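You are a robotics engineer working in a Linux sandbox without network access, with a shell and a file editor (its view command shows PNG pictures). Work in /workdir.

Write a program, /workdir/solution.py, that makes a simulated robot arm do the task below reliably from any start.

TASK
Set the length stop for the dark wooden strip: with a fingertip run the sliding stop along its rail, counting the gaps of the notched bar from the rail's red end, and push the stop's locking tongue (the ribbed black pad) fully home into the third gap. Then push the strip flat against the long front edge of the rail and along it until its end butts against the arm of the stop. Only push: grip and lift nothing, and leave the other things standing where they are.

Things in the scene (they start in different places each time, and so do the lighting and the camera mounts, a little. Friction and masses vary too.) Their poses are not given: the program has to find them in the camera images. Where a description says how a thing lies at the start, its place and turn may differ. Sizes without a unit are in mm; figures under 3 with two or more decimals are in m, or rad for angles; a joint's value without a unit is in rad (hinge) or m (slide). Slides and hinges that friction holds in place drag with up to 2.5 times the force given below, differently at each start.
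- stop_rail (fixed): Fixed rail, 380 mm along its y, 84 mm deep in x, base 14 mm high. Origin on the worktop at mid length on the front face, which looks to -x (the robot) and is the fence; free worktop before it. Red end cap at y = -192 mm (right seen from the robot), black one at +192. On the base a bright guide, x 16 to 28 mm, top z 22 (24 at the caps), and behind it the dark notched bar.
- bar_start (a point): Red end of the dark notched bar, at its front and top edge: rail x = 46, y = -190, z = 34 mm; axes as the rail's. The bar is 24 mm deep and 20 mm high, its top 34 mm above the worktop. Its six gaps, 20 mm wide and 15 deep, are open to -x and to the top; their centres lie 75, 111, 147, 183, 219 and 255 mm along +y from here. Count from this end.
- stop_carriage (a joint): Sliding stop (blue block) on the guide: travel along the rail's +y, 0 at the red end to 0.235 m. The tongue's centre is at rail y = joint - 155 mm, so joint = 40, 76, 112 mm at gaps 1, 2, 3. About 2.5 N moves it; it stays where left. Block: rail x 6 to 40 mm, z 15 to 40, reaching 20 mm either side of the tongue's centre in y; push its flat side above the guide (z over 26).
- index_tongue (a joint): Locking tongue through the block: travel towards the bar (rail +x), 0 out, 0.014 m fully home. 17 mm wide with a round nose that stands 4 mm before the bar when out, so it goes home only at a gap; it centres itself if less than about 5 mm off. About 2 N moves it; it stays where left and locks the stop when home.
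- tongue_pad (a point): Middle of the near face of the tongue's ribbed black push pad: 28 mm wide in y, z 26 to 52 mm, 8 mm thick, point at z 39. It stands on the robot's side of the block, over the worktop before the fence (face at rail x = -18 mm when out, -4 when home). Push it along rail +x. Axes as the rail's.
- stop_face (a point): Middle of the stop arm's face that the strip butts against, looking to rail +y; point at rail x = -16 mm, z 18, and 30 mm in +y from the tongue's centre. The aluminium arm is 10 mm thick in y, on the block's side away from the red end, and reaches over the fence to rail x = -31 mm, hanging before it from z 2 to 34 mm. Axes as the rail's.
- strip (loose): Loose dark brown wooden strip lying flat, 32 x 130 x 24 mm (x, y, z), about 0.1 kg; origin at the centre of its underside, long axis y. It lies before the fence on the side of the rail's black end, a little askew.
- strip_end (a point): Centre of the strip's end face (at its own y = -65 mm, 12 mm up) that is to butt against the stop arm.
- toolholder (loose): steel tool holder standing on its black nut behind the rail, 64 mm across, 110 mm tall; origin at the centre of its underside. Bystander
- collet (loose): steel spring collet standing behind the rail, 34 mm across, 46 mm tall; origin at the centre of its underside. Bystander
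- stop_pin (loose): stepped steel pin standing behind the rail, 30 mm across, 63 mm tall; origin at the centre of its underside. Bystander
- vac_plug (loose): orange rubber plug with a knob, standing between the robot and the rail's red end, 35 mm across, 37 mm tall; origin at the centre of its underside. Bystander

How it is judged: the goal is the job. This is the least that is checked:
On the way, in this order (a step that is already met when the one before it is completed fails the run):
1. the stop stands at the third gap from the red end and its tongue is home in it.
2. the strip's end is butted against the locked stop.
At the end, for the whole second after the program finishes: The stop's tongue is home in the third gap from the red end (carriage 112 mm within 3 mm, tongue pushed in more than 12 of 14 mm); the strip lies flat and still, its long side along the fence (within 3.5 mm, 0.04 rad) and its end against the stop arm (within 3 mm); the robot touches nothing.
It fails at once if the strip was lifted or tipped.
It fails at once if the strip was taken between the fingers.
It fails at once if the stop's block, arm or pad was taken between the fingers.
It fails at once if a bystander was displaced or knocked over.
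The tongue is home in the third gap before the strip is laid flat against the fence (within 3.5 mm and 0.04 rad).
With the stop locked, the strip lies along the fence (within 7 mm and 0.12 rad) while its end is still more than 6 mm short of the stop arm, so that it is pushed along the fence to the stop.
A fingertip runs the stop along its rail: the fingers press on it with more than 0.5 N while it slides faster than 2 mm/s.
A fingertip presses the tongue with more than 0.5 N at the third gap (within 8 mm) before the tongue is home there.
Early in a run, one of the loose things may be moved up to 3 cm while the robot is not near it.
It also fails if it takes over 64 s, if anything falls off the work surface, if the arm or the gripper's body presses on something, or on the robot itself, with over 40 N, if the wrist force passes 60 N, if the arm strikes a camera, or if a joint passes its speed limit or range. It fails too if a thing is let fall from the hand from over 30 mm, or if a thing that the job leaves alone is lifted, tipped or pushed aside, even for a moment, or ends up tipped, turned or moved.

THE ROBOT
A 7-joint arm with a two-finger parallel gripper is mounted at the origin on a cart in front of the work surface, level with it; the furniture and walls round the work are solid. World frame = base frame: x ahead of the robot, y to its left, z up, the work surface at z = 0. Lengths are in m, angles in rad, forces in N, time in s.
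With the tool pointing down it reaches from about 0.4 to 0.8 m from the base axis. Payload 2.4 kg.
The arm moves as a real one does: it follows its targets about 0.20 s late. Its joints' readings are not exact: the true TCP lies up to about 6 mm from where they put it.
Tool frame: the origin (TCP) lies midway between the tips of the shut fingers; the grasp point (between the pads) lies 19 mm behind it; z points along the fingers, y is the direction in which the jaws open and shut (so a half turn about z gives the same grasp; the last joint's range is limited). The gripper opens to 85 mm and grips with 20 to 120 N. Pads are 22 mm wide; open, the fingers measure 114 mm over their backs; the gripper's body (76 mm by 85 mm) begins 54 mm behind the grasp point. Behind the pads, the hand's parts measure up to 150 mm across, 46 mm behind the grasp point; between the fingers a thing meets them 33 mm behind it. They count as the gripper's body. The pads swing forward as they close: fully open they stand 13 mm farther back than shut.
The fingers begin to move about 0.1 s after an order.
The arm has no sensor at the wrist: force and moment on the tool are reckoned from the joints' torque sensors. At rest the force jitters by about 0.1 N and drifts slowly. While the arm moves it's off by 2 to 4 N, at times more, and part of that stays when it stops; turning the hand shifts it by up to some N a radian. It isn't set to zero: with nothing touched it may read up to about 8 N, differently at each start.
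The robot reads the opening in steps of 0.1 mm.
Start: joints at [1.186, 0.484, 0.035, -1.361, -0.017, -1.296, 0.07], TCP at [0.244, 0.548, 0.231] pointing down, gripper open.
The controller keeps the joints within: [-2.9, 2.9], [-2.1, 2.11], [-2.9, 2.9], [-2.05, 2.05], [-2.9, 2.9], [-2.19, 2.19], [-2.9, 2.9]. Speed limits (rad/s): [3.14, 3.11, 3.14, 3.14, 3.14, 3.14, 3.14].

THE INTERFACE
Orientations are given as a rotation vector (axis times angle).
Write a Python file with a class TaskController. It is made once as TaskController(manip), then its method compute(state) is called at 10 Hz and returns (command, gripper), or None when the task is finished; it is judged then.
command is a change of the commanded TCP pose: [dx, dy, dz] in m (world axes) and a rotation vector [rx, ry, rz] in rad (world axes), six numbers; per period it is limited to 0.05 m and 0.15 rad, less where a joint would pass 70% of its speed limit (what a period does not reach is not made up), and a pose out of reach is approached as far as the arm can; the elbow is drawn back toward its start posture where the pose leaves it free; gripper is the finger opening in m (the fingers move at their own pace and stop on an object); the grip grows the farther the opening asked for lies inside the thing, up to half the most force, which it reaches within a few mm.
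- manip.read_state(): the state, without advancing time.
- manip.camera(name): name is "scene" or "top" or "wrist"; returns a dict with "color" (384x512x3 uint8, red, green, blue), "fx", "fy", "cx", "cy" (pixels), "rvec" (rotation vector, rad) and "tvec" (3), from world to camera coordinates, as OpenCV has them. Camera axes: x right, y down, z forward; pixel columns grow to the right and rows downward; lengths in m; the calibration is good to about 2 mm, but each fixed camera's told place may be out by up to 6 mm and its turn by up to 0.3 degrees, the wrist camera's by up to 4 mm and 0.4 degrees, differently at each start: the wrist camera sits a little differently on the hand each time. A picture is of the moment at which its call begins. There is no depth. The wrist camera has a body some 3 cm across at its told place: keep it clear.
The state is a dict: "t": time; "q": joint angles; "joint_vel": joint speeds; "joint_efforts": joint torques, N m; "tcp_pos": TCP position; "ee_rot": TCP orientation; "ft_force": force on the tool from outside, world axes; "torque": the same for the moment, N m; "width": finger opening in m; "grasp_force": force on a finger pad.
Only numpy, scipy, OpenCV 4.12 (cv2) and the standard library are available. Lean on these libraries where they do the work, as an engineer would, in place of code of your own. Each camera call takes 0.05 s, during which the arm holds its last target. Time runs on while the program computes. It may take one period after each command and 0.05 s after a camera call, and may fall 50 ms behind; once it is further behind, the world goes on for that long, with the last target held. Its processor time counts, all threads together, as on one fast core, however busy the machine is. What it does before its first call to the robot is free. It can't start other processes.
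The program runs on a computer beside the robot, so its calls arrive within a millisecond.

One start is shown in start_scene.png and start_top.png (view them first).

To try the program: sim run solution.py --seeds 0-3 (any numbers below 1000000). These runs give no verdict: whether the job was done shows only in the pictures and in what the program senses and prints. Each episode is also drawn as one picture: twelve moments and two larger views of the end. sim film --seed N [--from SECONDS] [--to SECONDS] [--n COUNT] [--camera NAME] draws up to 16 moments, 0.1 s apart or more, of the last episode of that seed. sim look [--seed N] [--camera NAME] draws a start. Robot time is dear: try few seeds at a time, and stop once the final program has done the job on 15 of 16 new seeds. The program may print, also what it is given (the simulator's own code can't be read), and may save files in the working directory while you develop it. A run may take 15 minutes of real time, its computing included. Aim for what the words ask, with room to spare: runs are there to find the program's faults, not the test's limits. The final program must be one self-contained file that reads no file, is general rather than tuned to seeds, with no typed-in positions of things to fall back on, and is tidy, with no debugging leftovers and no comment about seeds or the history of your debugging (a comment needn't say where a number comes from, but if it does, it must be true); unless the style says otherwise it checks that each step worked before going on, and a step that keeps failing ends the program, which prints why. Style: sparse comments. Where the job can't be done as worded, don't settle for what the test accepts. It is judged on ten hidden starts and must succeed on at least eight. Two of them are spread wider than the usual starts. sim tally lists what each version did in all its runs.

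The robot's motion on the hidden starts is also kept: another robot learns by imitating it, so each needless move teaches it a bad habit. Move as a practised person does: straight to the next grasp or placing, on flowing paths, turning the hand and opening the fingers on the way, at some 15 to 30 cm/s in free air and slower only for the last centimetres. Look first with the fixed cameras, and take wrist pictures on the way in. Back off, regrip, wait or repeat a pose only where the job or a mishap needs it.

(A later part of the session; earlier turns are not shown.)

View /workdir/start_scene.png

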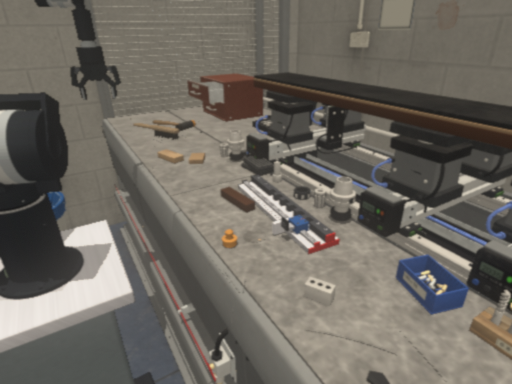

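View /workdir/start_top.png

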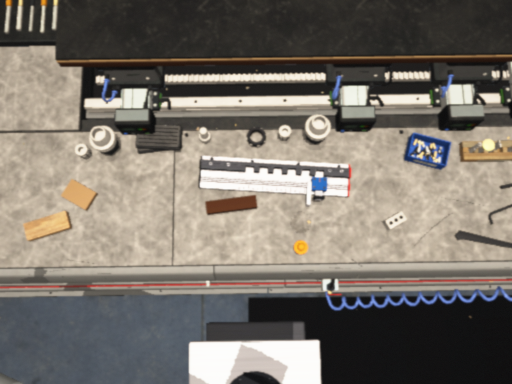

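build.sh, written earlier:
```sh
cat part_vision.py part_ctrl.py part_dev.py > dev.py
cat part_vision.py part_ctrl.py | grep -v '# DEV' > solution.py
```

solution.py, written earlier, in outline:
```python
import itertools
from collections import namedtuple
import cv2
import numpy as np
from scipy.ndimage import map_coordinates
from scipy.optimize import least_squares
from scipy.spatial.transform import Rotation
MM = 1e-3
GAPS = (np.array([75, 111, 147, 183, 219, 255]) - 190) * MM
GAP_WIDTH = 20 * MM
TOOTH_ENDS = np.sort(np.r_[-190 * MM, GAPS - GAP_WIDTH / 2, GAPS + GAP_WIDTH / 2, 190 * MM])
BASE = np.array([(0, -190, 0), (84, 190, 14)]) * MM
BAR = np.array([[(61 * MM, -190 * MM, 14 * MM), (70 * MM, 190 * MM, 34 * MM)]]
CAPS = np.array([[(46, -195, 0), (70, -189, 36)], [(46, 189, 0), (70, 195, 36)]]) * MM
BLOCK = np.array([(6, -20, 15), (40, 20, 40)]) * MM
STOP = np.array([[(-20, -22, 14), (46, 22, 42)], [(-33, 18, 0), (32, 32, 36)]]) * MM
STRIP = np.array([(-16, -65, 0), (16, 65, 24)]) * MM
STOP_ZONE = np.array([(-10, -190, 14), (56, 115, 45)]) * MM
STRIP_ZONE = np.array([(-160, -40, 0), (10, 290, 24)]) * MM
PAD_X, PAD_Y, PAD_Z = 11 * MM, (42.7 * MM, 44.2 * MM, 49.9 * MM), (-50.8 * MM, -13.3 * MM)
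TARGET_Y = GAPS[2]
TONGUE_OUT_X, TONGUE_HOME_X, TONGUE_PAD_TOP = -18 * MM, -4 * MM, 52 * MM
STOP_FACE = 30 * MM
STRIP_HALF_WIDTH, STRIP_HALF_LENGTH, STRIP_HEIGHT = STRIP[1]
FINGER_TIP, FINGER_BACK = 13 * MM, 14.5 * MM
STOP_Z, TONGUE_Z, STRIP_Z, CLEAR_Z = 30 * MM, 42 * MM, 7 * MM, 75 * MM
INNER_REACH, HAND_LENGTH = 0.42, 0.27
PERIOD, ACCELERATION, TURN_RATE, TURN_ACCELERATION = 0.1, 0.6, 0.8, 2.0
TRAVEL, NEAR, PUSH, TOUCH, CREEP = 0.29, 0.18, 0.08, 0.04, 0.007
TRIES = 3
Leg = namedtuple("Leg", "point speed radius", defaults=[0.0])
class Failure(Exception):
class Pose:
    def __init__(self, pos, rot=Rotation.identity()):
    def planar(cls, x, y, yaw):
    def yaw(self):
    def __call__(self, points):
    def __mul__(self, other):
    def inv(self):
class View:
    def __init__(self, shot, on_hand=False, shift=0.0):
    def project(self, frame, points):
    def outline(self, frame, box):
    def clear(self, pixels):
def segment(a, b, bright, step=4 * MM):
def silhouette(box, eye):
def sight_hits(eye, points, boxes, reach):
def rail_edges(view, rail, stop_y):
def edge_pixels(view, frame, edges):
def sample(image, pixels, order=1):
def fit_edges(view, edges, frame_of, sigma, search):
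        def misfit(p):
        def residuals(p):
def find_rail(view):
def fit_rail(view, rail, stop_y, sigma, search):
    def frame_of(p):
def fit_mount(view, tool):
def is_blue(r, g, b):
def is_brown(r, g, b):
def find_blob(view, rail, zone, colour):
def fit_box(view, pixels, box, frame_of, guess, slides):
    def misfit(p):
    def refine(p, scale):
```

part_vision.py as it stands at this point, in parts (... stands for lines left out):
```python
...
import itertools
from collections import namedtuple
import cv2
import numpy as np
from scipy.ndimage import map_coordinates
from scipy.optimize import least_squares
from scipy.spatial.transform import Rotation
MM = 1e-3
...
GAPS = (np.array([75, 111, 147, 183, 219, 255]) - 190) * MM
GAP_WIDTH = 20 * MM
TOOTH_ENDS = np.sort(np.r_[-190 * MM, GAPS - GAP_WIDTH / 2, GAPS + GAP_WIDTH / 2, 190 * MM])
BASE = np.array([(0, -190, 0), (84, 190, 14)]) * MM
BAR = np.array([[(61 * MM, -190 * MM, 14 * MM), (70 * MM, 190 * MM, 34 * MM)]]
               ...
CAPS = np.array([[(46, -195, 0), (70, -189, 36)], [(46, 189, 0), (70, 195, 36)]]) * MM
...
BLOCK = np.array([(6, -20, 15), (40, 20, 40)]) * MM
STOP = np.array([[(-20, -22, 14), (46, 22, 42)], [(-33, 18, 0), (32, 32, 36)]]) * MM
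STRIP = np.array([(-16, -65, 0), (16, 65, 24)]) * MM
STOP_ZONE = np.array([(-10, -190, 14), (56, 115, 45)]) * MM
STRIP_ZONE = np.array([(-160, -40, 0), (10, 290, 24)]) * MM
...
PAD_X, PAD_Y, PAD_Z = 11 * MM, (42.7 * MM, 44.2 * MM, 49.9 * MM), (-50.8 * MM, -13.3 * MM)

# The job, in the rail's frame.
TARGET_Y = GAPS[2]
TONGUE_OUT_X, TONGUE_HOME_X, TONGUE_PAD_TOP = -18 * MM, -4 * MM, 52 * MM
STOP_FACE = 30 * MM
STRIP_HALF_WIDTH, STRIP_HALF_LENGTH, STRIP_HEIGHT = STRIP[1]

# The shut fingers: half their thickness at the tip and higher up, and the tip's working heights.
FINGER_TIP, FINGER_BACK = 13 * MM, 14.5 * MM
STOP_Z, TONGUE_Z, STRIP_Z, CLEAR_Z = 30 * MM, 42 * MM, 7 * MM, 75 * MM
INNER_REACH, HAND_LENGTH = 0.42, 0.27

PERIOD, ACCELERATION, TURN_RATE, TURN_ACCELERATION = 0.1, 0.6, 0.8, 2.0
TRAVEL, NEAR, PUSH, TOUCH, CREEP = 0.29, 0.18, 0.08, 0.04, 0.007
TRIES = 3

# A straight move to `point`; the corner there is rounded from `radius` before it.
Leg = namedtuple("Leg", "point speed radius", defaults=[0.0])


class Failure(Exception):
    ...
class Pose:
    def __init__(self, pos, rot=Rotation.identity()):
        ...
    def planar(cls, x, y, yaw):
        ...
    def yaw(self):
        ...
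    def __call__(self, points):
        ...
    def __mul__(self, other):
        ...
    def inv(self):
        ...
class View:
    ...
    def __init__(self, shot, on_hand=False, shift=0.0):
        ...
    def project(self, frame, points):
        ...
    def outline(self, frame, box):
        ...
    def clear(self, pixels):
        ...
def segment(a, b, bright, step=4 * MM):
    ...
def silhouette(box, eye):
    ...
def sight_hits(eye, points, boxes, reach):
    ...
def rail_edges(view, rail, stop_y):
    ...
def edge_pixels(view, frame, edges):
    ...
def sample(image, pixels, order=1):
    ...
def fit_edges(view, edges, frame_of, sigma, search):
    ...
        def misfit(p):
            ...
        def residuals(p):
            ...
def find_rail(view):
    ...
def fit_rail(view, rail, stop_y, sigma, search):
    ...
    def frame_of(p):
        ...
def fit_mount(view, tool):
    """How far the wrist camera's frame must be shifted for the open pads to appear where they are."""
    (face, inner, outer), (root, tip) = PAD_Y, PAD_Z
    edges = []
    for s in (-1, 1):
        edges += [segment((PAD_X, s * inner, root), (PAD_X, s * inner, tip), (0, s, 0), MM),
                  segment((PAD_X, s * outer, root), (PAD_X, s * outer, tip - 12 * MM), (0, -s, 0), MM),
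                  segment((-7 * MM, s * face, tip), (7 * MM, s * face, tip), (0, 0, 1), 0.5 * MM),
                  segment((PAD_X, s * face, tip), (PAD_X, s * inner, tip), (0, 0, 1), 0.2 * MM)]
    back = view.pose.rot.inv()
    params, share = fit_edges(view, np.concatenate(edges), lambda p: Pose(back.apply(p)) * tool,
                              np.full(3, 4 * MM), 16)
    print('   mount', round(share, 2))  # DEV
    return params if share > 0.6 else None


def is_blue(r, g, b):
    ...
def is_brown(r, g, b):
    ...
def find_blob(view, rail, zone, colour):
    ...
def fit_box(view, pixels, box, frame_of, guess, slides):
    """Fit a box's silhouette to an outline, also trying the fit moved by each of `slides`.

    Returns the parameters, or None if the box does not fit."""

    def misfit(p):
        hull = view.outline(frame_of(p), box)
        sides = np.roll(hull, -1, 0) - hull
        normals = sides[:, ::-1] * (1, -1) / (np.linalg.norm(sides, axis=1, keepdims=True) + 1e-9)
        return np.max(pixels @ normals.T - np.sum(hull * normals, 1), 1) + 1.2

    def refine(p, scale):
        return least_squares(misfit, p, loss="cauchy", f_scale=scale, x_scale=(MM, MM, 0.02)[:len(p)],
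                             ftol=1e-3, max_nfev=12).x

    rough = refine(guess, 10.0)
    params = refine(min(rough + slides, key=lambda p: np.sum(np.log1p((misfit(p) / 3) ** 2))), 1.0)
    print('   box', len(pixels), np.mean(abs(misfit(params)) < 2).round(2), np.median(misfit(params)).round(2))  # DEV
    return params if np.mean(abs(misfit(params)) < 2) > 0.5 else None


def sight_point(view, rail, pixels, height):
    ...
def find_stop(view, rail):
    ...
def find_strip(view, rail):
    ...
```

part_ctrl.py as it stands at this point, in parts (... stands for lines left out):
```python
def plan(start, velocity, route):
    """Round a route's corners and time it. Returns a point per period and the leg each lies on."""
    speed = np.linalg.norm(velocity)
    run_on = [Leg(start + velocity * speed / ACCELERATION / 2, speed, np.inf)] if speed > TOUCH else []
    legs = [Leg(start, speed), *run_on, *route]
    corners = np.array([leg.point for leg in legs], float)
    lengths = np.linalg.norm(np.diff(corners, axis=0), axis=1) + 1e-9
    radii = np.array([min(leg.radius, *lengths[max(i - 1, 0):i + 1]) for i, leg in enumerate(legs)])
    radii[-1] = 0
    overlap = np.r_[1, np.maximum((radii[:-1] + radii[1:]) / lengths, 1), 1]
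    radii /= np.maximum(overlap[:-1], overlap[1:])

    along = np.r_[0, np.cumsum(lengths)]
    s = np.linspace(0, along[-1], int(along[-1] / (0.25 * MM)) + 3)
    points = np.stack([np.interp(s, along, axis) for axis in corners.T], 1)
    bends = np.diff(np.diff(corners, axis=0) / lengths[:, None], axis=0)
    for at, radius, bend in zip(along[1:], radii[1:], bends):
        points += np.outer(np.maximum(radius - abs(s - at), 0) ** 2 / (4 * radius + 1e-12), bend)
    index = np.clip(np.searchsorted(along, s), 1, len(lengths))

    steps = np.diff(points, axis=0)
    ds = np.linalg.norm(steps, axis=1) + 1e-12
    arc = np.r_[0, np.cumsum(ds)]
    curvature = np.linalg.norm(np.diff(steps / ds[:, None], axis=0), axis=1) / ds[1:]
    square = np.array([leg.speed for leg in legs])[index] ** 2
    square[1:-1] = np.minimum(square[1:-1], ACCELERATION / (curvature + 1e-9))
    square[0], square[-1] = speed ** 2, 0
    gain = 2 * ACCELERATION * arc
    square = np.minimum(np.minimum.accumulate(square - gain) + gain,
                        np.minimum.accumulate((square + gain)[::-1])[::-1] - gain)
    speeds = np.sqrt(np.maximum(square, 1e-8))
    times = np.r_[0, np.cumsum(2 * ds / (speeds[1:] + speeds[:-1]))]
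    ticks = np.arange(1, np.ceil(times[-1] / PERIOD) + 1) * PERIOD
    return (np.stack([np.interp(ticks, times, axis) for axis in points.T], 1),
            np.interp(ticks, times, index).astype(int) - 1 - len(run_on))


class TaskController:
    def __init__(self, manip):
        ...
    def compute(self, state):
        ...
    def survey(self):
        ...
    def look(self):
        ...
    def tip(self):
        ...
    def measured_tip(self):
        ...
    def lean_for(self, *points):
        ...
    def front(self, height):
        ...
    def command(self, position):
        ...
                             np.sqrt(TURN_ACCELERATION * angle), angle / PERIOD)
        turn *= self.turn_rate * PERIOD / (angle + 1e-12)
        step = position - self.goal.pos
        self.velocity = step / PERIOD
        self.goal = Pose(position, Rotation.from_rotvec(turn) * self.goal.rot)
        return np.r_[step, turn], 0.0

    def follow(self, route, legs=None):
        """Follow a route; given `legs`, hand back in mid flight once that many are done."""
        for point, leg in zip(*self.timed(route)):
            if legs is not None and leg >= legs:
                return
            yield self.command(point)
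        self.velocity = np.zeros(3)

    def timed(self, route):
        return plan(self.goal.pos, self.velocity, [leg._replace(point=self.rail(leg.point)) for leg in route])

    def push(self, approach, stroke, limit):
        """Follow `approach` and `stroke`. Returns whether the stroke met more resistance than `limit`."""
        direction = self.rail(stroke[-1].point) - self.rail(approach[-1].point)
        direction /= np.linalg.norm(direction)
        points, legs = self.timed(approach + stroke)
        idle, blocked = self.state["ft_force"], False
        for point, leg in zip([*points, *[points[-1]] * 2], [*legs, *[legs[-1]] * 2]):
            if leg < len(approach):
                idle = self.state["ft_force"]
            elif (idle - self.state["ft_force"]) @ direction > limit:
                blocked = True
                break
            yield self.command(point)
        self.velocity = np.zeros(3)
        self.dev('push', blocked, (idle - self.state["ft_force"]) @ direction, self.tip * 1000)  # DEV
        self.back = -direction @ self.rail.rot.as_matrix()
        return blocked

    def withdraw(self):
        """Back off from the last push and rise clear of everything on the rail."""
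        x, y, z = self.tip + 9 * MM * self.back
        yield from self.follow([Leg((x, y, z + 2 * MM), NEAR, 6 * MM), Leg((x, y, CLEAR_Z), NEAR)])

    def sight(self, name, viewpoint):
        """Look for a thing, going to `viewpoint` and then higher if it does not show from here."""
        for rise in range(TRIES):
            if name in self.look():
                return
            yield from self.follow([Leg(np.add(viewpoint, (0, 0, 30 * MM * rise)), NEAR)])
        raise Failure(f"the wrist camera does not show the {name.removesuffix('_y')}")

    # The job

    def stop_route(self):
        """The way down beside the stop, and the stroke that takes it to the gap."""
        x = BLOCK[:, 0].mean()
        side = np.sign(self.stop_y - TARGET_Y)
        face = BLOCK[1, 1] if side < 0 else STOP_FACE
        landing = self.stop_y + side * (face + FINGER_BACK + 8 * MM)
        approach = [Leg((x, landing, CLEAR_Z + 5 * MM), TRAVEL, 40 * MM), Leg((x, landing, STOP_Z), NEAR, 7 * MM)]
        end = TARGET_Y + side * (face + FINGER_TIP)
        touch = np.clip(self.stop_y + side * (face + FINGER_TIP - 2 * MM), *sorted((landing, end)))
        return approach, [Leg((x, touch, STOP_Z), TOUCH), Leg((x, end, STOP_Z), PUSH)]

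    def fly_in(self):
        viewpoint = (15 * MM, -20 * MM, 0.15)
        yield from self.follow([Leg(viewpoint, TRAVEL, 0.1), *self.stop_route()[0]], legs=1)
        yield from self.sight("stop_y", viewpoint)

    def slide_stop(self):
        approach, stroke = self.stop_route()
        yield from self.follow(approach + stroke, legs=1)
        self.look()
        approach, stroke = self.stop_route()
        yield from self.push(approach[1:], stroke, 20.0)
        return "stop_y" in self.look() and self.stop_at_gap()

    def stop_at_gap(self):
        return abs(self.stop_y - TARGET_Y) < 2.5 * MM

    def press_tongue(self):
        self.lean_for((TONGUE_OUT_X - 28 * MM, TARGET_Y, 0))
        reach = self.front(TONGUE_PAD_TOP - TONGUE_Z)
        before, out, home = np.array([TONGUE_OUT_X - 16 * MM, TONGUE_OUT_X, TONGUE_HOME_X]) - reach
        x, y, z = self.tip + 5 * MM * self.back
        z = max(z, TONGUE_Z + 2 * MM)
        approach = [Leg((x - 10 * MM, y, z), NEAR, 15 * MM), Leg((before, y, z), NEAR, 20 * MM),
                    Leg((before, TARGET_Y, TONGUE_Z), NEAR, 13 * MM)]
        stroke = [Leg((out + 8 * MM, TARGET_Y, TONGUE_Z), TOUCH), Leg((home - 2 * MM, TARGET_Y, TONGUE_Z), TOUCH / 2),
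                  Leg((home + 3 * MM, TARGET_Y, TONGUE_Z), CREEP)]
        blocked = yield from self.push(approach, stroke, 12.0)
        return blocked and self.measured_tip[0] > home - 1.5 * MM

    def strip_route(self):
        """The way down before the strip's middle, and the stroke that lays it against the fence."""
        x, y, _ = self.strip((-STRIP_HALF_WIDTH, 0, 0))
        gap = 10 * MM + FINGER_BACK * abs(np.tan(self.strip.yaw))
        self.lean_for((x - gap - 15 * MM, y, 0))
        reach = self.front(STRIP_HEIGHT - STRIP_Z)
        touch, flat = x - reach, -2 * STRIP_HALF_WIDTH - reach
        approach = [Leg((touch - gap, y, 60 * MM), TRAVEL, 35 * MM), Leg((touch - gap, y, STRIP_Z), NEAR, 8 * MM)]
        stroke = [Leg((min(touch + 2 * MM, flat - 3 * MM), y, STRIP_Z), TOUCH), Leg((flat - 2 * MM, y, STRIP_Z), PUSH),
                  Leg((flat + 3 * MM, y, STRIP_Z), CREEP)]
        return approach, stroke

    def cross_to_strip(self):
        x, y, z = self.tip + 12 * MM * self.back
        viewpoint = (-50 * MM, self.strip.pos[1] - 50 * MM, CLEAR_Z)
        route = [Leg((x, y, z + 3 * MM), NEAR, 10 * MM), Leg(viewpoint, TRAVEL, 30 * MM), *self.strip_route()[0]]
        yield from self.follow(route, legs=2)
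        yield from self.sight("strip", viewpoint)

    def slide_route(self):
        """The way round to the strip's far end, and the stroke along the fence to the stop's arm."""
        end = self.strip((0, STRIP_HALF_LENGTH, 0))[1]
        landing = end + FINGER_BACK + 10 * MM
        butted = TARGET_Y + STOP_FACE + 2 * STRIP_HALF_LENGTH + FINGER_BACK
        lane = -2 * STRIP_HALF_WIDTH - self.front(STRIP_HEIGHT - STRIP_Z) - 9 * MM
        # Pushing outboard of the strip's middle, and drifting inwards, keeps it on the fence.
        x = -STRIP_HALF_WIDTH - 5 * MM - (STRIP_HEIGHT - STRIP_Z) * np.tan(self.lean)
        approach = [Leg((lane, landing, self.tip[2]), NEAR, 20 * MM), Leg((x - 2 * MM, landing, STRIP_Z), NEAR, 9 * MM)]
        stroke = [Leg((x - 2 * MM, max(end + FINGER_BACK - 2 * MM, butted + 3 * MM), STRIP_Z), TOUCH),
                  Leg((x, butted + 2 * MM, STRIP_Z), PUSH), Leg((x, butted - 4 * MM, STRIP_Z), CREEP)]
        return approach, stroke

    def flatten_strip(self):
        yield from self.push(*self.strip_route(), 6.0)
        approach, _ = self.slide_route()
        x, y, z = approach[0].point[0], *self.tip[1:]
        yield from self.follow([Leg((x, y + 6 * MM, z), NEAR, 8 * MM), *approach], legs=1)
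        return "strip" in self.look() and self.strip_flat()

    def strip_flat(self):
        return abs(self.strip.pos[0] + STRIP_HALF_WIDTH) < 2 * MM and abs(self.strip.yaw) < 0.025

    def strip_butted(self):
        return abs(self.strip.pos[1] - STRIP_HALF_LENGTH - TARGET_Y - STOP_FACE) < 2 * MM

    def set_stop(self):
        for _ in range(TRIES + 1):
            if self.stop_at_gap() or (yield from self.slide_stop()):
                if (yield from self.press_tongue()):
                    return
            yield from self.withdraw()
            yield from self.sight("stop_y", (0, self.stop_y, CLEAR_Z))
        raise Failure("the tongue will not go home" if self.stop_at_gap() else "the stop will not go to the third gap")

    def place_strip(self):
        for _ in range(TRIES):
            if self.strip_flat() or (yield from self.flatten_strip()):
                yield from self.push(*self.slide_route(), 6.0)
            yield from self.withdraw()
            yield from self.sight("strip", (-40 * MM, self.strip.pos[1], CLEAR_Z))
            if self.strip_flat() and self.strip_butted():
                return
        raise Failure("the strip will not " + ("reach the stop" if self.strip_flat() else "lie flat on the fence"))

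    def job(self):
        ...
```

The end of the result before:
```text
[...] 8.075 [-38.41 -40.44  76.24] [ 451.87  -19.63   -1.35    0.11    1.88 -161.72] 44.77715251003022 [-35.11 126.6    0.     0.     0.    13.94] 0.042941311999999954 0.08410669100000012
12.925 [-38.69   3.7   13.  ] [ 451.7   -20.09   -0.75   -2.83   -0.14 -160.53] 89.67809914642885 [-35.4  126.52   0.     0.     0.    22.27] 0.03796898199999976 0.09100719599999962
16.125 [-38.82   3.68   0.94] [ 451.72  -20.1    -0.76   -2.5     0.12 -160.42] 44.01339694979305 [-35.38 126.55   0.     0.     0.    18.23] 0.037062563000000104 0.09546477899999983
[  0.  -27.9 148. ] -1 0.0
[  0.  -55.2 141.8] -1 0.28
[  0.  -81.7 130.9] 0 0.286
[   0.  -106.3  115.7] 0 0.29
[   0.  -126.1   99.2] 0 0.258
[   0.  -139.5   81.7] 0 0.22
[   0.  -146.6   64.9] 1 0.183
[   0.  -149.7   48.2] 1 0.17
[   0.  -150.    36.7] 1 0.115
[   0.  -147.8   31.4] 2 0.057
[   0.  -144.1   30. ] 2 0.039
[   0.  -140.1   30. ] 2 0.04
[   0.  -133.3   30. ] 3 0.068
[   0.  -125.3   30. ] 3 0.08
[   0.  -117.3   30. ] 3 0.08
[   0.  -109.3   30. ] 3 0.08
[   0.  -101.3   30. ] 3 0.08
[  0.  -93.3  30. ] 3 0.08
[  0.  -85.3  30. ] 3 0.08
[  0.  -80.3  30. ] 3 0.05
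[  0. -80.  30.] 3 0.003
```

```bash
cd /workdir; python3 - <<'E'
s=open('part_vision.py').read()
s=s.replace('''    print('   box', len(pixels), np.mean(abs(misfit(params)) < 2).round(2), np.median(misfit(params)).round(2))  # DEV
    return params if np.mean(abs(misfit(params)) < 2) > 0.5 else None
''','''    matched = np.sum(abs(misfit(params)) < 2)
    perimeter = cv2.arcLength(view.outline(frame_of(params), box).astype(np.float32), True)
    print('   box', len(pixels), round(matched / len(pixels), 2), round(matched / perimeter, 2), np.median(misfit(params)).round(2))  # DEV
    return params if matched > max(0.5 * len(pixels), 0.33 * perimeter) else None
''')
s=s.replace("return params if share > 0.6 else None","return params if share > 0.6 else np.zeros(3)")
open('part_vision.py','w').write(s)
E
sh build.sh; sim run dev.py --seeds 0
```

```text
seed 0: ran (16.88 s, 0.23 s of it while the program computed)
  peaks (forces smoothed over 0.04 s; joint_speed as a share of its limit): {'wrist_N': 16.96, 'joint_speed': 0.22}
  printed:
       rail 324 0.94
       box 55 0.95 0.82 -0.02
       box 122 1.0 0.91 -0.15
       mount 0.88
    0.0 survey [ 2.4  1.8 -1. ] | tip [-292.9  527.3  231.2] rail [ 455.1  -16.9   -0.     0.    -0.  -149.4] joint 44.4 strip [-34.3 126.1  16.3] lean 0.00
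       rail 325 0.91
       box 211 0.71 0.75 -0.56
       box 335 1.0 0.97 -0.02
    2.7 look True ['stop_y', 'strip'] | tip [-15.   37.1 157.3] rail [ 451.3  -19.    -0.7    2.2    0.2 -161.3] joint 45.0 strip [-34.9 125.5  13.1] lean 0.00
       rail 219 0.86
       box 124 0.84 0.48 -0.27
       box 139 1.0 0.32 -0.06
    3.4 look True ['stop_y'] | tip [  24.7 -116.5  102.2] rail [ 452.6  -18.9   -0.6    0.2    0.  -161.8] joint 44.4 strip [-34.9 125.5  13.1] lean 0.00
    5.2 push False 4.837668080044468 [ 23. -76.  30.] | tip [ 22.4 -78.5  30.2] rail [ 452.6  -18.9   -0.6    0.2    0.  -161.8] joint 44.4 strip [-34.9 125.5  13.1] lean 0.00
       rail 181 0.75
       box 169 0.73 0.39 -0.91
       box 108 0.53 0.1 -0.75
    5.2 look True ['stop_y'] | tip [ 22.8 -78.1  30.7] rail [ 452.   -19.2   -1.1    0.2    0.  -160.5] joint 109.5 strip [-34.9 125.5  13.1] lean 0.00
       rail 208 0.84
       box 200 0.86 0.67 -0.39
       box 170 0.71 0.25 -0.32
    6.0 look True ['stop_y'] | tip [ 24.1 -84.8  67.3] rail [ 452.2  -19.1   -1.     0.9   -0.1 -161.4] joint 110.9 strip [-34.9 125.5  13.1] lean 0.00
    8.8 push False 10.119956275222242 [-12.6 -43.   42. ] | tip [-15.6 -42.7  42.1] rail [ 452.2  -19.1   -1.     0.9   -0.1 -161.4] joint 110.9 strip [-34.9 125.5  13.1] lean 0.06
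       rail 259 0.81
       box 263 0.87 0.83 0.02
       box 265 1.0 0.51 -0.16
    9.4 look True ['stop_y', 'strip'] | tip [-21.4 -42.5  65.7] rail [ 452.   -19.6   -1.     0.6    0.7 -161.2] joint 111.0 strip [-35.4 126.5  21.7] lean 0.06
    11.9 push False 10.677792069728092 [-12.6 -43.   42. ] | tip [-15.6 -42.9  42. ] rail [ 452.   -19.6   -1.     0.6    0.7 -161.2] joint 111.0 strip [-35.4 126.5  21.7] lean 0.06
       rail 259 0.81
       box 261 0.87 0.83 -0.01
       box 264 1.0 0.51 -0.2
    12.5 look True ['stop_y', 'strip'] | tip [-21.6 -43.   65.7] rail [ 452.   -19.6   -1.1    0.9    0.6 -161.7] joint 111.0 strip [-35.3 126.6  16.5] lean 0.06
    14.9 push False 11.704363226418732 [-12.6 -43.   42. ] | tip [-15.6 -42.9  42. ] rail [ 452.   -19.6   -1.1    0.9    0.6 -161.7] joint 111.0 strip [-35.3 126.6  16.5] lean 0.06
       rail 259 0.8
       box 260 0.87 0.82 0.01
       box 263 1.0 0.51 -0.19
    15.5 look True ['stop_y', 'strip'] | tip [-21.6 -43.   65.7] rail [ 452.   -19.6   -1.1    0.7    0.6 -161.5] joint 111.0 strip [-35.4 126.6  18.3] lean 0.06
    Giving up: the tongue will not go home.
    cbf213 q4min -1.992
seed 0 drawn, picture: /workdir/pics/film_10_0.png
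1 run
```

```bash
cd /workdir; cat > tl.py <<'E'
import pickle,sys
from solution import *
np.set_printoptions(precision=1,suppress=True,linewidth=200,floatmode='fixed')
log,pics,m=pickle.load(open(f'data/r_{sys.argv[1]}.pkl','rb'))
f0=log[0][0]['ft_force']
for st,g,r in log[1:]:
    if not float(sys.argv[2])<=st['t']<=float(sys.argv[3]):continue
    r=Pose(r[0],Rotation.from_rotvec(r[1])).inv()
    print(f"{st['t']:.2f}",r(g)*1000,r(st['tcp_pos'])*1000,r.rot.apply(st['ft_force']-f0),st['width'],round(st['grasp_force'],1))
ims=[c['color'] for n,s,c in pics[2:]]
while len(ims)%3:ims.append(ims[0]*0)
cv2.imwrite('pics/z.png',np.vstack([np.hstack(ims[i:i+3]) for i in range(0,len(ims),3)])[...,::-1])
E
python3 tl.py cbf213 3 9.3
```

View /workdir/pics/z.png

```text
3.08 [ 25.8 -92.0 113.9] [ 15.7 -44.7 134.6] [ 7.6 -3.6 -1.1] 0.0 0.0
3.18 [  26.1 -115.8  101.5] [ 21.2 -69.4 124.8] [ 6.3 -5.5 -0.3] 0.0 0.0
3.28 [  24.7 -133.6   90.2] [ 24.1 -94.1 113.6] [ 5.4 -4.4  0.3] 0.0 0.0
3.38 [  23.7 -145.1   76.9] [  25.8 -115.9  102.6] [ 6.2 -5.3  0.2] 0.0 0.0
3.53 [  21.8 -154.8   63.1] [  23.1 -138.9   85.4] [ 4.2 -3.4 -0.6] 0.0 0.0
3.63 [  21.8 -157.6   49.2] [  22.9 -148.1   75.2] [ 5.8 -6.1 -1.4] 0.0 0.0
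3.73 [  22.5 -155.5   36.9] [  22.8 -153.6   62.6] [ 5.8 -4.8 -1.8] 0.0 0.0
3.83 [  22.9 -151.9   31.3] [  22.4 -155.0   49.2] [ 6.0 -6.0 -0.5] 0.0 0.0
3.93 [  23.0 -148.2   30.1] [  22.3 -153.5   39.0] [ 4.6 -5.0 -0.7] 0.0 0.0
4.03 [  23.0 -144.2   30.0] [  22.5 -150.9   33.7] [ 4.7 -4.3 -0.3] 0.0 0.0
4.13 [  23.0 -139.7   30.0] [  22.9 -147.7   31.6] [ 5.6 -5.0 -0.2] 0.0 0.0
4.23 [  23.0 -132.0   30.0] [  22.9 -143.7   30.4] [ 5.8 -6.4  0.1] -0.0 1.8
4.33 [  23.0 -124.0   30.0] [  22.9 -139.8   30.3] [  4.5 -10.2   2.4] -0.0 3.1
4.43 [  23.0 -116.0   30.0] [  22.9 -132.7   30.3] [ 4.2 -9.9  3.1] -0.0 3.3
4.53 [  23.0 -108.0   30.0] [  22.8 -124.9   30.3] [  4.3 -11.2   5.1] -0.0 3.4
4.63 [  23.0 -100.0   30.0] [  22.8 -117.0   30.3] [  2.9 -10.8   5.1] -0.0 3.4
4.73 [ 23.0 -92.0  30.0] [  22.7 -109.0   30.2] [  3.2 -10.6   5.4] -0.0 3.5
4.83 [ 23.0 -84.0  30.0] [  22.6 -101.1   30.2] [  3.4 -10.7   5.0] -0.0 3.5
4.93 [ 23.0 -77.3  30.0] [ 22.6 -93.1  30.2] [ 3.1 -9.9  4.5] -0.0 3.5
5.03 [ 23.0 -76.0  30.0] [ 22.5 -85.7  30.2] [  2.9 -10.3   5.5] -0.0 3.5
5.13 [ 23.0 -76.0  30.0] [ 22.5 -80.8  30.2] [  2.9 -10.4   5.7] -0.0 3.4
5.23 [ 23.0 -76.0  30.0] [ 22.4 -78.5  30.2] [  2.5 -10.9   6.4] -0.0 3.3
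5.38 [ 23.4 -78.6  31.1] [ 22.8 -77.2  30.7] [  2.7 -10.7   5.7] -0.0 3.2
5.48 [ 23.4 -83.7  34.6] [ 22.9 -77.2  30.8] [ 2.8 -8.0  1.5] -0.0 1.2
5.58 [ 23.4 -84.6  42.7] [ 23.0 -78.6  31.9] [ 5.3 -5.8 -1.3] 0.0 0.0
5.68 [ 23.4 -84.6  56.5] [ 22.0 -80.6  36.3] [ 5.2 -6.4 -2.0] 0.0 0.0
5.78 [ 23.4 -84.6  68.4] [ 22.7 -82.2  45.9] [ 5.6 -4.9 -1.5] 0.0 0.0
5.88 [ 23.4 -84.6  74.3] [ 23.6 -84.2  57.9] [ 6.6 -4.8 -1.1] 0.0 0.0
5.98 [ 23.4 -84.6  75.0] [ 24.2 -84.7  67.4] [ 6.0 -5.0 -0.4] 0.0 0.0
6.13 [ 20.6 -86.0  75.0] [ 23.5 -84.8  73.3] [ 5.7 -4.5 -2.3] 0.0 0.0
6.23 [ 12.0 -88.7  75.0] [ 21.6 -85.4  74.7] [ 6.8 -4.8 -2.2] 0.0 0.0
6.33 [ -2.9 -89.7  75.0] [ 17.4 -87.0  75.5] [ 6.5 -3.7 -1.8] 0.0 0.0
6.43 [-20.8 -89.7  75.0] [  9.1 -88.3  74.9] [ 7.4 -4.6 -0.8] 0.0 0.0
6.53 [-34.4 -88.7  74.2] [ -6.5 -88.6  74.1] [ 6.2 -5.5 -1.4] 0.0 0.0
6.63 [-42.1 -84.2  71.1] [-21.6 -88.7  74.1] [ 5.4 -4.7 -0.7] 0.0 0.0
6.73 [-45.5 -75.7  65.1] [-32.8 -86.7  72.9] [ 5.9 -4.4 -1.5] 0.0 0.0
6.83 [-45.6 -62.4  55.7] [-39.6 -81.6  69.2] [ 4.7 -5.2 -2.1] 0.0 0.0
6.93 [-45.5 -51.4  47.9] [-42.6 -72.5  63.3] [ 5.1 -4.4 -0.3] 0.0 0.0
7.03 [-42.6 -45.8  44.0] [-43.9 -62.2  55.8] [ 5.4 -5.9 -2.4] 0.0 0.0
7.13 [-39.3 -44.0  42.7] [-43.6 -53.0  49.1] [ 5.1 -3.9 -0.3] 0.0 0.0
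7.23 [-35.4 -43.1  42.1] [-43.0 -47.8  44.8] [ 5.7 -3.6 -1.5] 0.0 0.0
7.33 [-31.5 -43.0  42.0] [-39.5 -45.3  43.0] [ 5.6 -5.3 -1.9] 0.0 0.0
7.43 [-27.5 -43.0  42.0] [-34.6 -43.6  42.5] [ 6.4 -5.9 -2.0] 0.0 0.0
7.53 [-23.5 -43.0  42.0] [-30.5 -42.9  42.3] [ 7.0 -4.7 -1.5] 0.0 0.0
7.63 [-20.7 -43.0  42.0] [-28.3 -42.9  42.1] [ 2.2 -3.3  3.2] -0.0 2.3
7.73 [-18.7 -43.0  42.0] [-24.3 -42.8  42.1] [ 2.6 -2.9  2.3] -0.0 2.2
7.83 [-17.3 -43.0  42.0] [-21.3 -42.8  42.1] [ 2.7 -2.8  3.4] -0.0 2.2
7.93 [-16.6 -43.0  42.0] [-19.2 -42.8  42.1] [ 3.2 -2.6  3.2] -0.0 2.2
8.03 [-15.9 -43.0  42.0] [-17.8 -42.8  42.1] [ 2.8 -2.9  3.7] -0.0 2.2
8.13 [-15.2 -43.0  42.0] [-16.9 -42.7  42.1] [ 2.9 -2.7  3.6] -0.0 2.2
8.23 [-14.5 -43.0  42.0] [-16.1 -42.7  42.1] [ 2.5 -3.2  4.0] -0.0 2.2
8.33 [-13.8 -43.0  42.0] [-15.8 -42.7  42.1] [ 0.7 -3.3  6.1] -0.0 3.1
8.43 [-13.1 -43.0  42.0] [-15.7 -42.7  42.1] [-1.2 -3.2  7.8] -0.0 4.0
8.53 [-12.7 -43.0  42.0] [-15.7 -42.7  42.1] [-2.6 -2.9  9.4] -0.0 4.9
8.63 [-12.6 -43.0  42.0] [-15.7 -42.7  42.1] [-4.1 -3.0 10.7] -0.0 5.6
8.73 [-12.6 -43.0  42.0] [-15.6 -42.7  42.1] [-4.7 -2.9 11.5] -0.0 5.9
8.83 [-12.6 -43.0  42.0] [-15.6 -42.7  42.1] [-5.0 -2.9 11.7] -0.0 6.1
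8.93 [-15.6 -43.0  42.7] [-15.6 -42.7  42.1] [-5.1 -2.9 11.6] -0.0 6.1
9.03 [-20.8 -43.0  46.1] [-15.7 -42.7  42.2] [-1.1 -3.9  6.1] -0.0 3.9
9.13 [-21.6 -43.0  54.2] [-16.2 -42.3  43.3] [ 6.3 -4.5 -1.6] 0.0 0.0
9.23 [-21.6 -43.0  66.3] [-18.0 -42.5  48.4] [ 5.7 -5.0 -1.2] 0.0 0.0
```

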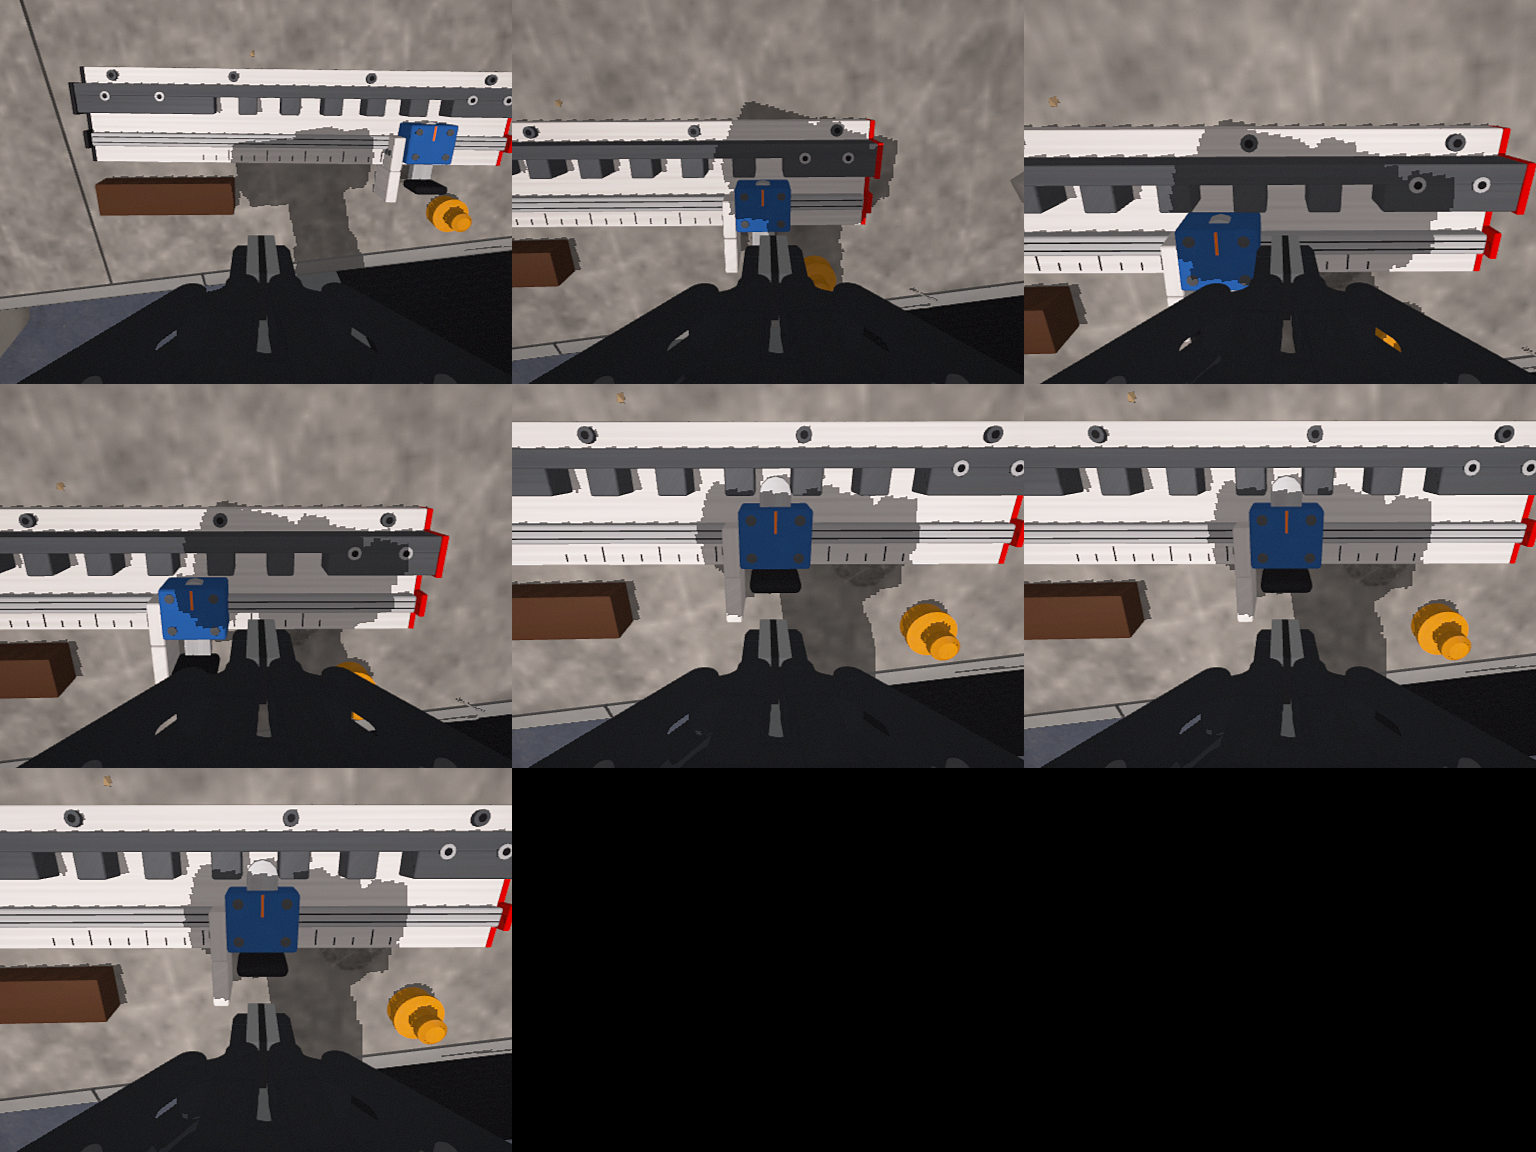

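```bash
cd /workdir; python3 - <<'E'
s=open('part_ctrl.py').read()
def rep(a,b):
    global s
    assert s.count(a)==1,(s.count(a),a)
    s=s.replace(a,b)
rep('''Returns a point per period and the leg each lies on."""''','''Returns a point per period, and the legs done at each."""''')
rep('''            np.interp(ticks, times, index).astype(int) - 1 - len(run_on))''','''            np.interp(np.interp(ticks, times, s), along, np.arange(len(along)) - len(run_on)))''')
a=s.index("    def follow(");b=s.index("    def sight(")
s=s[:a]+'''    def timed(self, route):
        return plan(self.goal.pos, self.velocity, [leg._replace(point=self.rail(leg.point)) for leg in route])

    def follow(self, route, legs=np.inf):
        """Follow a route, or hand back in mid flight once `legs` of it are done."""
        for point, done in zip(*self.timed(route)):
            yield self.command(point)
            if done >= legs:
                return
        self.velocity = np.zeros(3)

    def push(self, approach, stroke, seat_force=None):
        """Follow `approach` and `stroke`; given `seat_force`, ease into the stroke's end until it is felt.

        Returns whether it was."""
        end = np.array(stroke[-1].point)
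        ahead = end - approach[-1].point
        ahead /= np.linalg.norm(ahead)
        if seat_force:
            stroke = [*stroke[:-1], stroke[-1]._replace(point=end - 3 * MM * ahead), Leg(end + 6 * MM * ahead, CREEP)]
        steps = list(zip(*self.timed(approach + stroke)))
        idle, seated = self.state["ft_force"], False
        for point, done in steps + steps[-1:] * 2:
            if done < len(approach):
                idle = self.state["ft_force"]
            resistance = (idle - self.state["ft_force"]) @ self.rail.rot.apply(ahead)
            seated = seat_force and resistance > seat_force and (end - self.measured_tip) @ ahead < 1.8 * MM
            if seated or resistance > JAM_FORCE:
                break
            yield self.command(point)
        self.velocity, self.back = np.zeros(3), -ahead
        self.dev('push', seated, resistance.round(1), 'short', round((end - self.measured_tip) @ ahead * 1000, 1), 'cmd', self.tip * 1000)  # DEV
        return seated

    def withdraw(self):
        """Back off from the last push and rise clear of everything on the rail."""
        x, y, z = self.tip if self.velocity.any() else self.measured_tip + 10 * MM * self.back
        yield from self.follow([Leg((x, y, z), NEAR, 7 * MM), Leg((x, y, max(z, CLEAR_Z)), NEAR)])

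'''+s[b:]
a=s.index("    def stop_route(");b=s.index("    def strip_flat(")
s=s[:a]+'''    def stop_route(self):
        """The way down beside the stop, and the stroke that takes it to the gap."""
        x = BLOCK[:, 0].mean()
        side = np.sign(self.stop_y - TARGET_Y)
        contact = side * ((BLOCK[1, 1] if side < 0 else STOP_FACE) + FINGER_BACK)
        landing = self.stop_y + contact + side * 10 * MM
        approach = [Leg((x, landing, CLEAR_Z + 5 * MM), TRAVEL, 40 * MM), Leg((x, landing, STOP_Z), NEAR, 7 * MM)]
        stroke = [Leg((x, self.stop_y + contact, STOP_Z), TOUCH),
                  Leg((x, TARGET_Y + contact - side * TRAIL, STOP_Z), PUSH)]
        return approach, stroke

    def tongue_route(self):
        """The way round the stop to its pad, and the stroke that takes the tongue home."""
        self.lean_for((TONGUE_OUT_X - 28 * MM, TARGET_Y, 0))
        reach = self.front(TONGUE_PAD_TOP - TONGUE_Z)
        before = TONGUE_OUT_X - 16 * MM - reach
        approach = [Leg((before, self.tip[1], max(self.tip[2], TONGUE_Z)), NEAR, 20 * MM),
                    Leg((before, TARGET_Y, TONGUE_Z), NEAR, 13 * MM)]
        return approach, [Leg((TONGUE_HOME_X - reach, TARGET_Y, TONGUE_Z), TOUCH)]

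    def fence_route(self):
        """The way down before the strip's middle, and the stroke that lays it against the fence."""
        x, y, _ = self.strip((-STRIP_HALF_WIDTH, 0, 0))
        gap = 10 * MM + FINGER_BACK * abs(np.tan(self.strip.yaw))
        self.lean_for((x - gap - 15 * MM, y, 0))
        reach = self.front(STRIP_HEIGHT - STRIP_Z)
        touch, flat = x - reach, -2 * STRIP_HALF_WIDTH - reach
        approach = [Leg((touch - gap, y, 60 * MM), TRAVEL, 35 * MM), Leg((touch - gap, y, STRIP_Z), NEAR, 8 * MM)]
        return approach, [Leg((min(touch, flat - 4 * MM), y, STRIP_Z), TOUCH), Leg((flat, y, STRIP_Z), PUSH)]

    def butt_route(self):
        """The way round to the strip's far end, and the stroke along the fence to the stop's arm."""
        touch = self.strip.pos[1] + STRIP_HALF_LENGTH + FINGER_BACK
        butted = TARGET_Y + STOP_FACE + 2 * STRIP_HALF_LENGTH + FINGER_BACK
        lane = -2 * STRIP_HALF_WIDTH - self.front(STRIP_HEIGHT - STRIP_Z) - 9 * MM
        # Pushing outboard of the strip's middle, and drifting inwards, keeps it on the fence.
        x = -STRIP_HALF_WIDTH - 5 * MM - (STRIP_HEIGHT - STRIP_Z) * np.tan(self.lean)
        approach = [Leg((lane, touch + 12 * MM, self.tip[2]), NEAR, 20 * MM),
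                    Leg((x - 2 * MM, touch + 12 * MM, STRIP_Z), NEAR, 9 * MM)]
        stroke = [Leg((x - 2 * MM, max(touch, butted + 4 * MM), STRIP_Z), TOUCH), Leg((x, butted, STRIP_Z), PUSH)]
        return approach, stroke

    def fly_in(self):
        viewpoint = (15 * MM, -20 * MM, 0.15)
        yield from self.follow([Leg(viewpoint, TRAVEL, 0.1), *self.stop_route()[0]], legs=1)
        yield from self.sight("stop_y", viewpoint)
        if self.strip is None:
            yield from self.sight("strip", (-40 * MM, STRIP_ZONE[:, 1].mean(), 0.15))

    def slide_stop(self):
        yield from self.follow(self.stop_route()[0], legs=0.55)
        self.look()
        yield from self.push(*self.stop_route())
        x, y, _ = self.tip + 5 * MM * self.back
        z = TONGUE_Z + 3 * MM
        (beside, before), _ = self.tongue_route()
        yield from self.follow([Leg((x - 10 * MM, y, z), NEAR, 15 * MM),
                                beside._replace(point=(beside.point[0], y, z)), before], legs=1.4)
        return "stop_y" in self.look() and self.stop_at_gap()

    def cross_to_strip(self):
        viewpoint = (-50 * MM, self.strip.pos[1] - 50 * MM, CLEAR_Z)
        route = [Leg(self.measured_tip + 14 * MM * self.back, NEAR, 11 * MM), Leg(viewpoint, TRAVEL, 30 * MM)]
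        yield from self.follow(route + self.fence_route()[0], legs=1.9)
        yield from self.sight("strip", viewpoint)

    def flatten_strip(self):
        yield from self.push(*self.fence_route(), seat_force=4.0)
        approach, _ = self.butt_route()
        off = Leg((approach[0].point[0], *self.tip[1:]), NEAR, 7 * MM)
        yield from self.follow([off, *approach], legs=1.3)
        return "strip" in self.look() and self.strip_flat()

    def stop_at_gap(self):
        return abs(self.stop_y - TARGET_Y) < 3 * MM

'''+s[b:]
rep("if (yield from self.press_tongue()):","if (yield from self.push(*self.tongue_route(), seat_force=8.0)):")
rep("yield from self.push(*self.slide_route(), 6.0)","yield from self.push(*self.butt_route(), seat_force=5.0)")
open('part_ctrl.py','w').write(s)
s=open('part_vision.py').read()
rep('''# The shut fingers: half their thickness at the tip and higher up, and the tip's working heights.
FINGER_TIP, FINGER_BACK = 13 * MM, 14.5 * MM
''','''# The shut fingers: half their thickness, how far they trail under load, and the tip's working heights.
FINGER_BACK, TRAIL = 13.1 * MM, 1 * MM
''')
rep("0.04, 0.007\n","0.04, 0.012\nJAM_FORCE = 20.0\n")
open('part_vision.py','w').write(s)
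E
sh build.sh; sim run dev.py --seeds 0,5
```

```text
seed 0: ran (17.75 s)
  peaks (forces smoothed over 0.04 s; joint_speed as a share of its limit): {'wrist_N': 19.8, 'joint_speed': 0.22}
  printed:
       rail 324 0.94
       box 55 0.95 0.82 -0.02
       box 122 1.0 0.91 -0.15
       mount 0.88
    0.0 survey [ 2.4  1.9 -1. ] | tip [-292.9  527.3  231.2] rail [ 455.1  -16.9   -0.     0.    -0.  -149.4] joint 44.4 strip [-34.3 126.1  16.3] lean 0.00
       rail 352 0.88
       box 212 0.67 0.73 -0.75
       box 341 1.0 0.96 -0.07
    2.6 look True ['stop_y', 'strip'] | tip [ -4.    9.9 150.9] rail [ 451.7  -18.9   -0.5    2.1    0.  -161.2] joint 44.9 strip [-35.  125.5  19.7] lean 0.00
       rail 244 0.9
       box 142 0.87 0.6 -0.01
       box 200 1.0 0.49 -0.06
    3.0 look True ['stop_y', 'strip'] | tip [ 24.9 -95.  113.9] rail [ 452.4  -18.8   -0.6    0.5   -0.  -161.4] joint 44.9 strip [-35.4 126.5  16.8] lean 0.00
    5.5 push None 4.7 short 2.6 cmd [ 23.  -75.1  30. ] | tip [ 22.4 -77.7  30.2] rail [ 452.4  -18.8   -0.6    0.5   -0.  -161.4] joint 44.9 strip [-35.4 126.5  16.8] lean 0.00
       rail 207 0.7
       box 254 0.86 0.72 -0.62
       box 146 0.61 0.16 -0.55
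    6.0 look True ['stop_y'] | tip [  3.  -77.3  42.9] rail [ 452.1  -19.4   -1.1   -0.6    0.4 -160.8] joint 111.4 strip [-35.4 126.5  16.8] lean 0.06
    8.1 push True 8.4 short 0.0 cmd [-11.3 -43.   42. ] | tip [-15.7 -42.7  41.9] rail [ 452.1  -19.4   -1.1   -0.6    0.4 -160.8] joint 111.4 strip [-35.4 126.5  16.8] lean 0.06
       rail 171 0.81
       box 345 0.72 0.79 -0.26
       box 479 1.0 0.92 -0.08
    8.9 look True ['stop_y', 'strip'] | tip [-42.   38.6  63.4] rail [ 451.3  -19.4   -1.3    2.    -0.4 -161.2] joint 111.5 strip [-35.  125.6  17.8] lean 0.02
    10.8 push True 5.7 short 1.0 cmd [-40.9 125.3   7. ] | tip [-44.4 125.3   7. ] rail [ 451.3  -19.4   -1.3    2.    -0.4 -161.2] joint 111.5 strip [-35.  125.6  17.8] lean 0.03
       box 642 0.62 0.53 -0.3
    11.3 look False ['strip'] | tip [-51.2 136.4   6.8] rail [ 451.3  -19.4   -1.3    2.    -0.4 -161.2] joint 111.5 strip [-20.2 125.2   3.2] lean 0.03
       rail 73 0.9
       box 507 0.63 0.61 -0.36
    12.6 look True ['strip'] | tip [-50.8 162.2  69.8] rail [ 450.5  -19.4   -1.3   -0.1   -0.  -159.8] joint 111.5 strip [-16.7 125.5  -2.8] lean 0.03
    15.5 push True 6.8 short -1.2 cmd [-21.3 125.    7. ] | tip [-21.4 128.9   7.1] rail [ 450.5  -19.4   -1.3   -0.1   -0.  -159.8] joint 111.5 strip [-16.7 125.5  -2.8] lean 0.03
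       rail 158 0.91
       box 472 0.59 0.54 -0.6
    16.4 look True ['strip'] | tip [-20.9 138.8  66.5] rail [ 450.4  -19.1   -1.2   -0.2    1.3 -160.8] joint 111.5 strip [-16.4  50.3   7.4] lean 0.03
    Done: the stop is locked in the third gap and the strip is butted against it.
    cbf213 q4min -2.008
seed 5: ran (21.26 s, 0.36 s of it while the program computed)
  peaks (forces smoothed over 0.04 s; joint_speed as a share of its limit): {'wrist_N': 31.15, 'joint_speed': 0.19}
  printed:
       rail 321 0.95
       box 53 1.0 0.86 0.25
       box 117 1.0 0.89 0.0
       mount 0.86
    0.0 survey [ 2.1 -3.6  0.3] | tip [-276.6  407.2  231.2] rail [491.8 122.8  -0.   -0.   -0.  -69. ] joint 3.8 strip [ -42.8  115.4 -178.1] lean 0.00
       rail 323 0.9
       box 214 0.69 0.73 -0.76
       box 317 1.0 0.9 -0.11
    2.3 look True ['stop_y', 'strip'] | tip [-15.8  12.8 154.8] rail [494.4 119.3  -0.8  -2.1   0.2 -84.8] joint 3.0 strip [ -44.1  115.4 -180.8] lean 0.00
       rail 233 0.93
       box 221 0.75 0.81 -0.55
       box 172 1.0 0.42 -0.14
    2.9 look True ['stop_y', 'strip'] | tip [  22.5 -120.7  114.1] rail [495.8 119.9  -1.6  -1.3  -0.1 -85.9] joint 2.8 strip [ -44.1  116.5 -181.7] lean 0.00
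    6.0 push None 4.7 short 1.1 cmd [ 23.  -75.1  30. ] | tip [ 21.9 -76.2  29.8] rail [495.8 119.9  -1.6  -1.3  -0.1 -85.9] joint 2.8 strip [ -44.1  116.5 -181.7] lean 0.00
       rail 219 0.79
       box 260 0.89 0.77 -0.61
       box 190 0.99 0.33 -0.16
    6.5 look True ['stop_y'] | tip [  1.8 -77.9  42.7] rail [495.4 119.8  -1.4  -2.2   0.4 -85.9] joint 113.2 strip [ -44.1  116.5 -181.7] lean 0.00
    8.5 push True 8.3 short 0.6 cmd [-12. -43.  42.] | tip [-15.6 -42.6  41.9] rail [495.4 119.8  -1.4  -2.2   0.4 -85.9] joint 113.2 strip [ -44.1  116.5 -181.7] lean 0.00
       rail 177 0.83
       box 333 0.72 0.8 -0.46
       box 457 1.0 0.87 -0.15
    9.3 look True ['stop_y', 'strip'] | tip [-38.6  14.5  59.5] rail [494.2 119.1  -1.8  -2.9  -0.5 -85.3] joint 113.3 strip [ -44.5  116.  -181.3] lean 0.00
    11.9 push False 23.1 short 2.0 cmd [-37.  118.9   7. ] | tip [-45.  118.7   6.9] rail [494.2 119.1  -1.8  -2.9  -0.5 -85.3] joint 113.3 strip [ -44.5  116.  -181.3] lean 0.00
       rail 62 0.87
       box 657 0.63 0.56 -0.49
    12.4 look True ['strip'] | tip [-48.3 127.    5.2] rail [492.9 119.2  -0.6  -0.7   0.2 -84.5] joint 113.3 strip [-18.7 118.6   0.5] lean 0.00
       rail 81 0.89
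       box 513 1.0 0.97 -0.5
    13.5 look True ['strip'] | tip [-49.3 149.   64. ] rail [492.5 119.    0.3  -0.7   0.1 -85.1] joint 113.3 strip [-16.6 118.9  -0.6] lean 0.00
    16.3 push True 5.0 short 0.4 cmd [-20.9 126.7   7. ] | tip [-20.9 130.5   7.2] rail [492.5 119.    0.3  -0.7   0.1 -85.1] joint 113.3 strip [-16.6 118.9  -0.6] lean 0.00
       rail 156 0.87
       box 478 0.61 0.57 -0.27
    17.2 look True ['strip'] | tip [-20.5 140.8  68.6] rail [492.4 119.7  -1.2  -1.7   0.8 -85. ] joint 113.3 strip [-17.2  49.8   1.7] lean 0.00
    19.0 push True 7.8 short -1.1 cmd [-20. 125.   7.] | tip [-20.2 129.2   6.9] rail [492.4 119.7  -1.2  -1.7   0.8 -85. ] joint 113.3 strip [-17.2  49.8   1.7] lean 0.00
       rail 159 0.86
       box 486 0.6 0.57 -0.29
    19.9 look True ['strip'] | tip [-21.4 139.5  66.6] rail [492.3 119.7  -1.3  -1.1   0.5 -85.7] joint 113.3 strip [-16.5  49.7   1.3] lean 0.00
    Giving up: the strip will not reach the stop.
    5d8218 q4min -1.97
seed 0 drawn, picture: /workdir/pics/film_12_0.png
seed 5 drawn, picture: /workdir/pics/film_12_5.png
2 run
```

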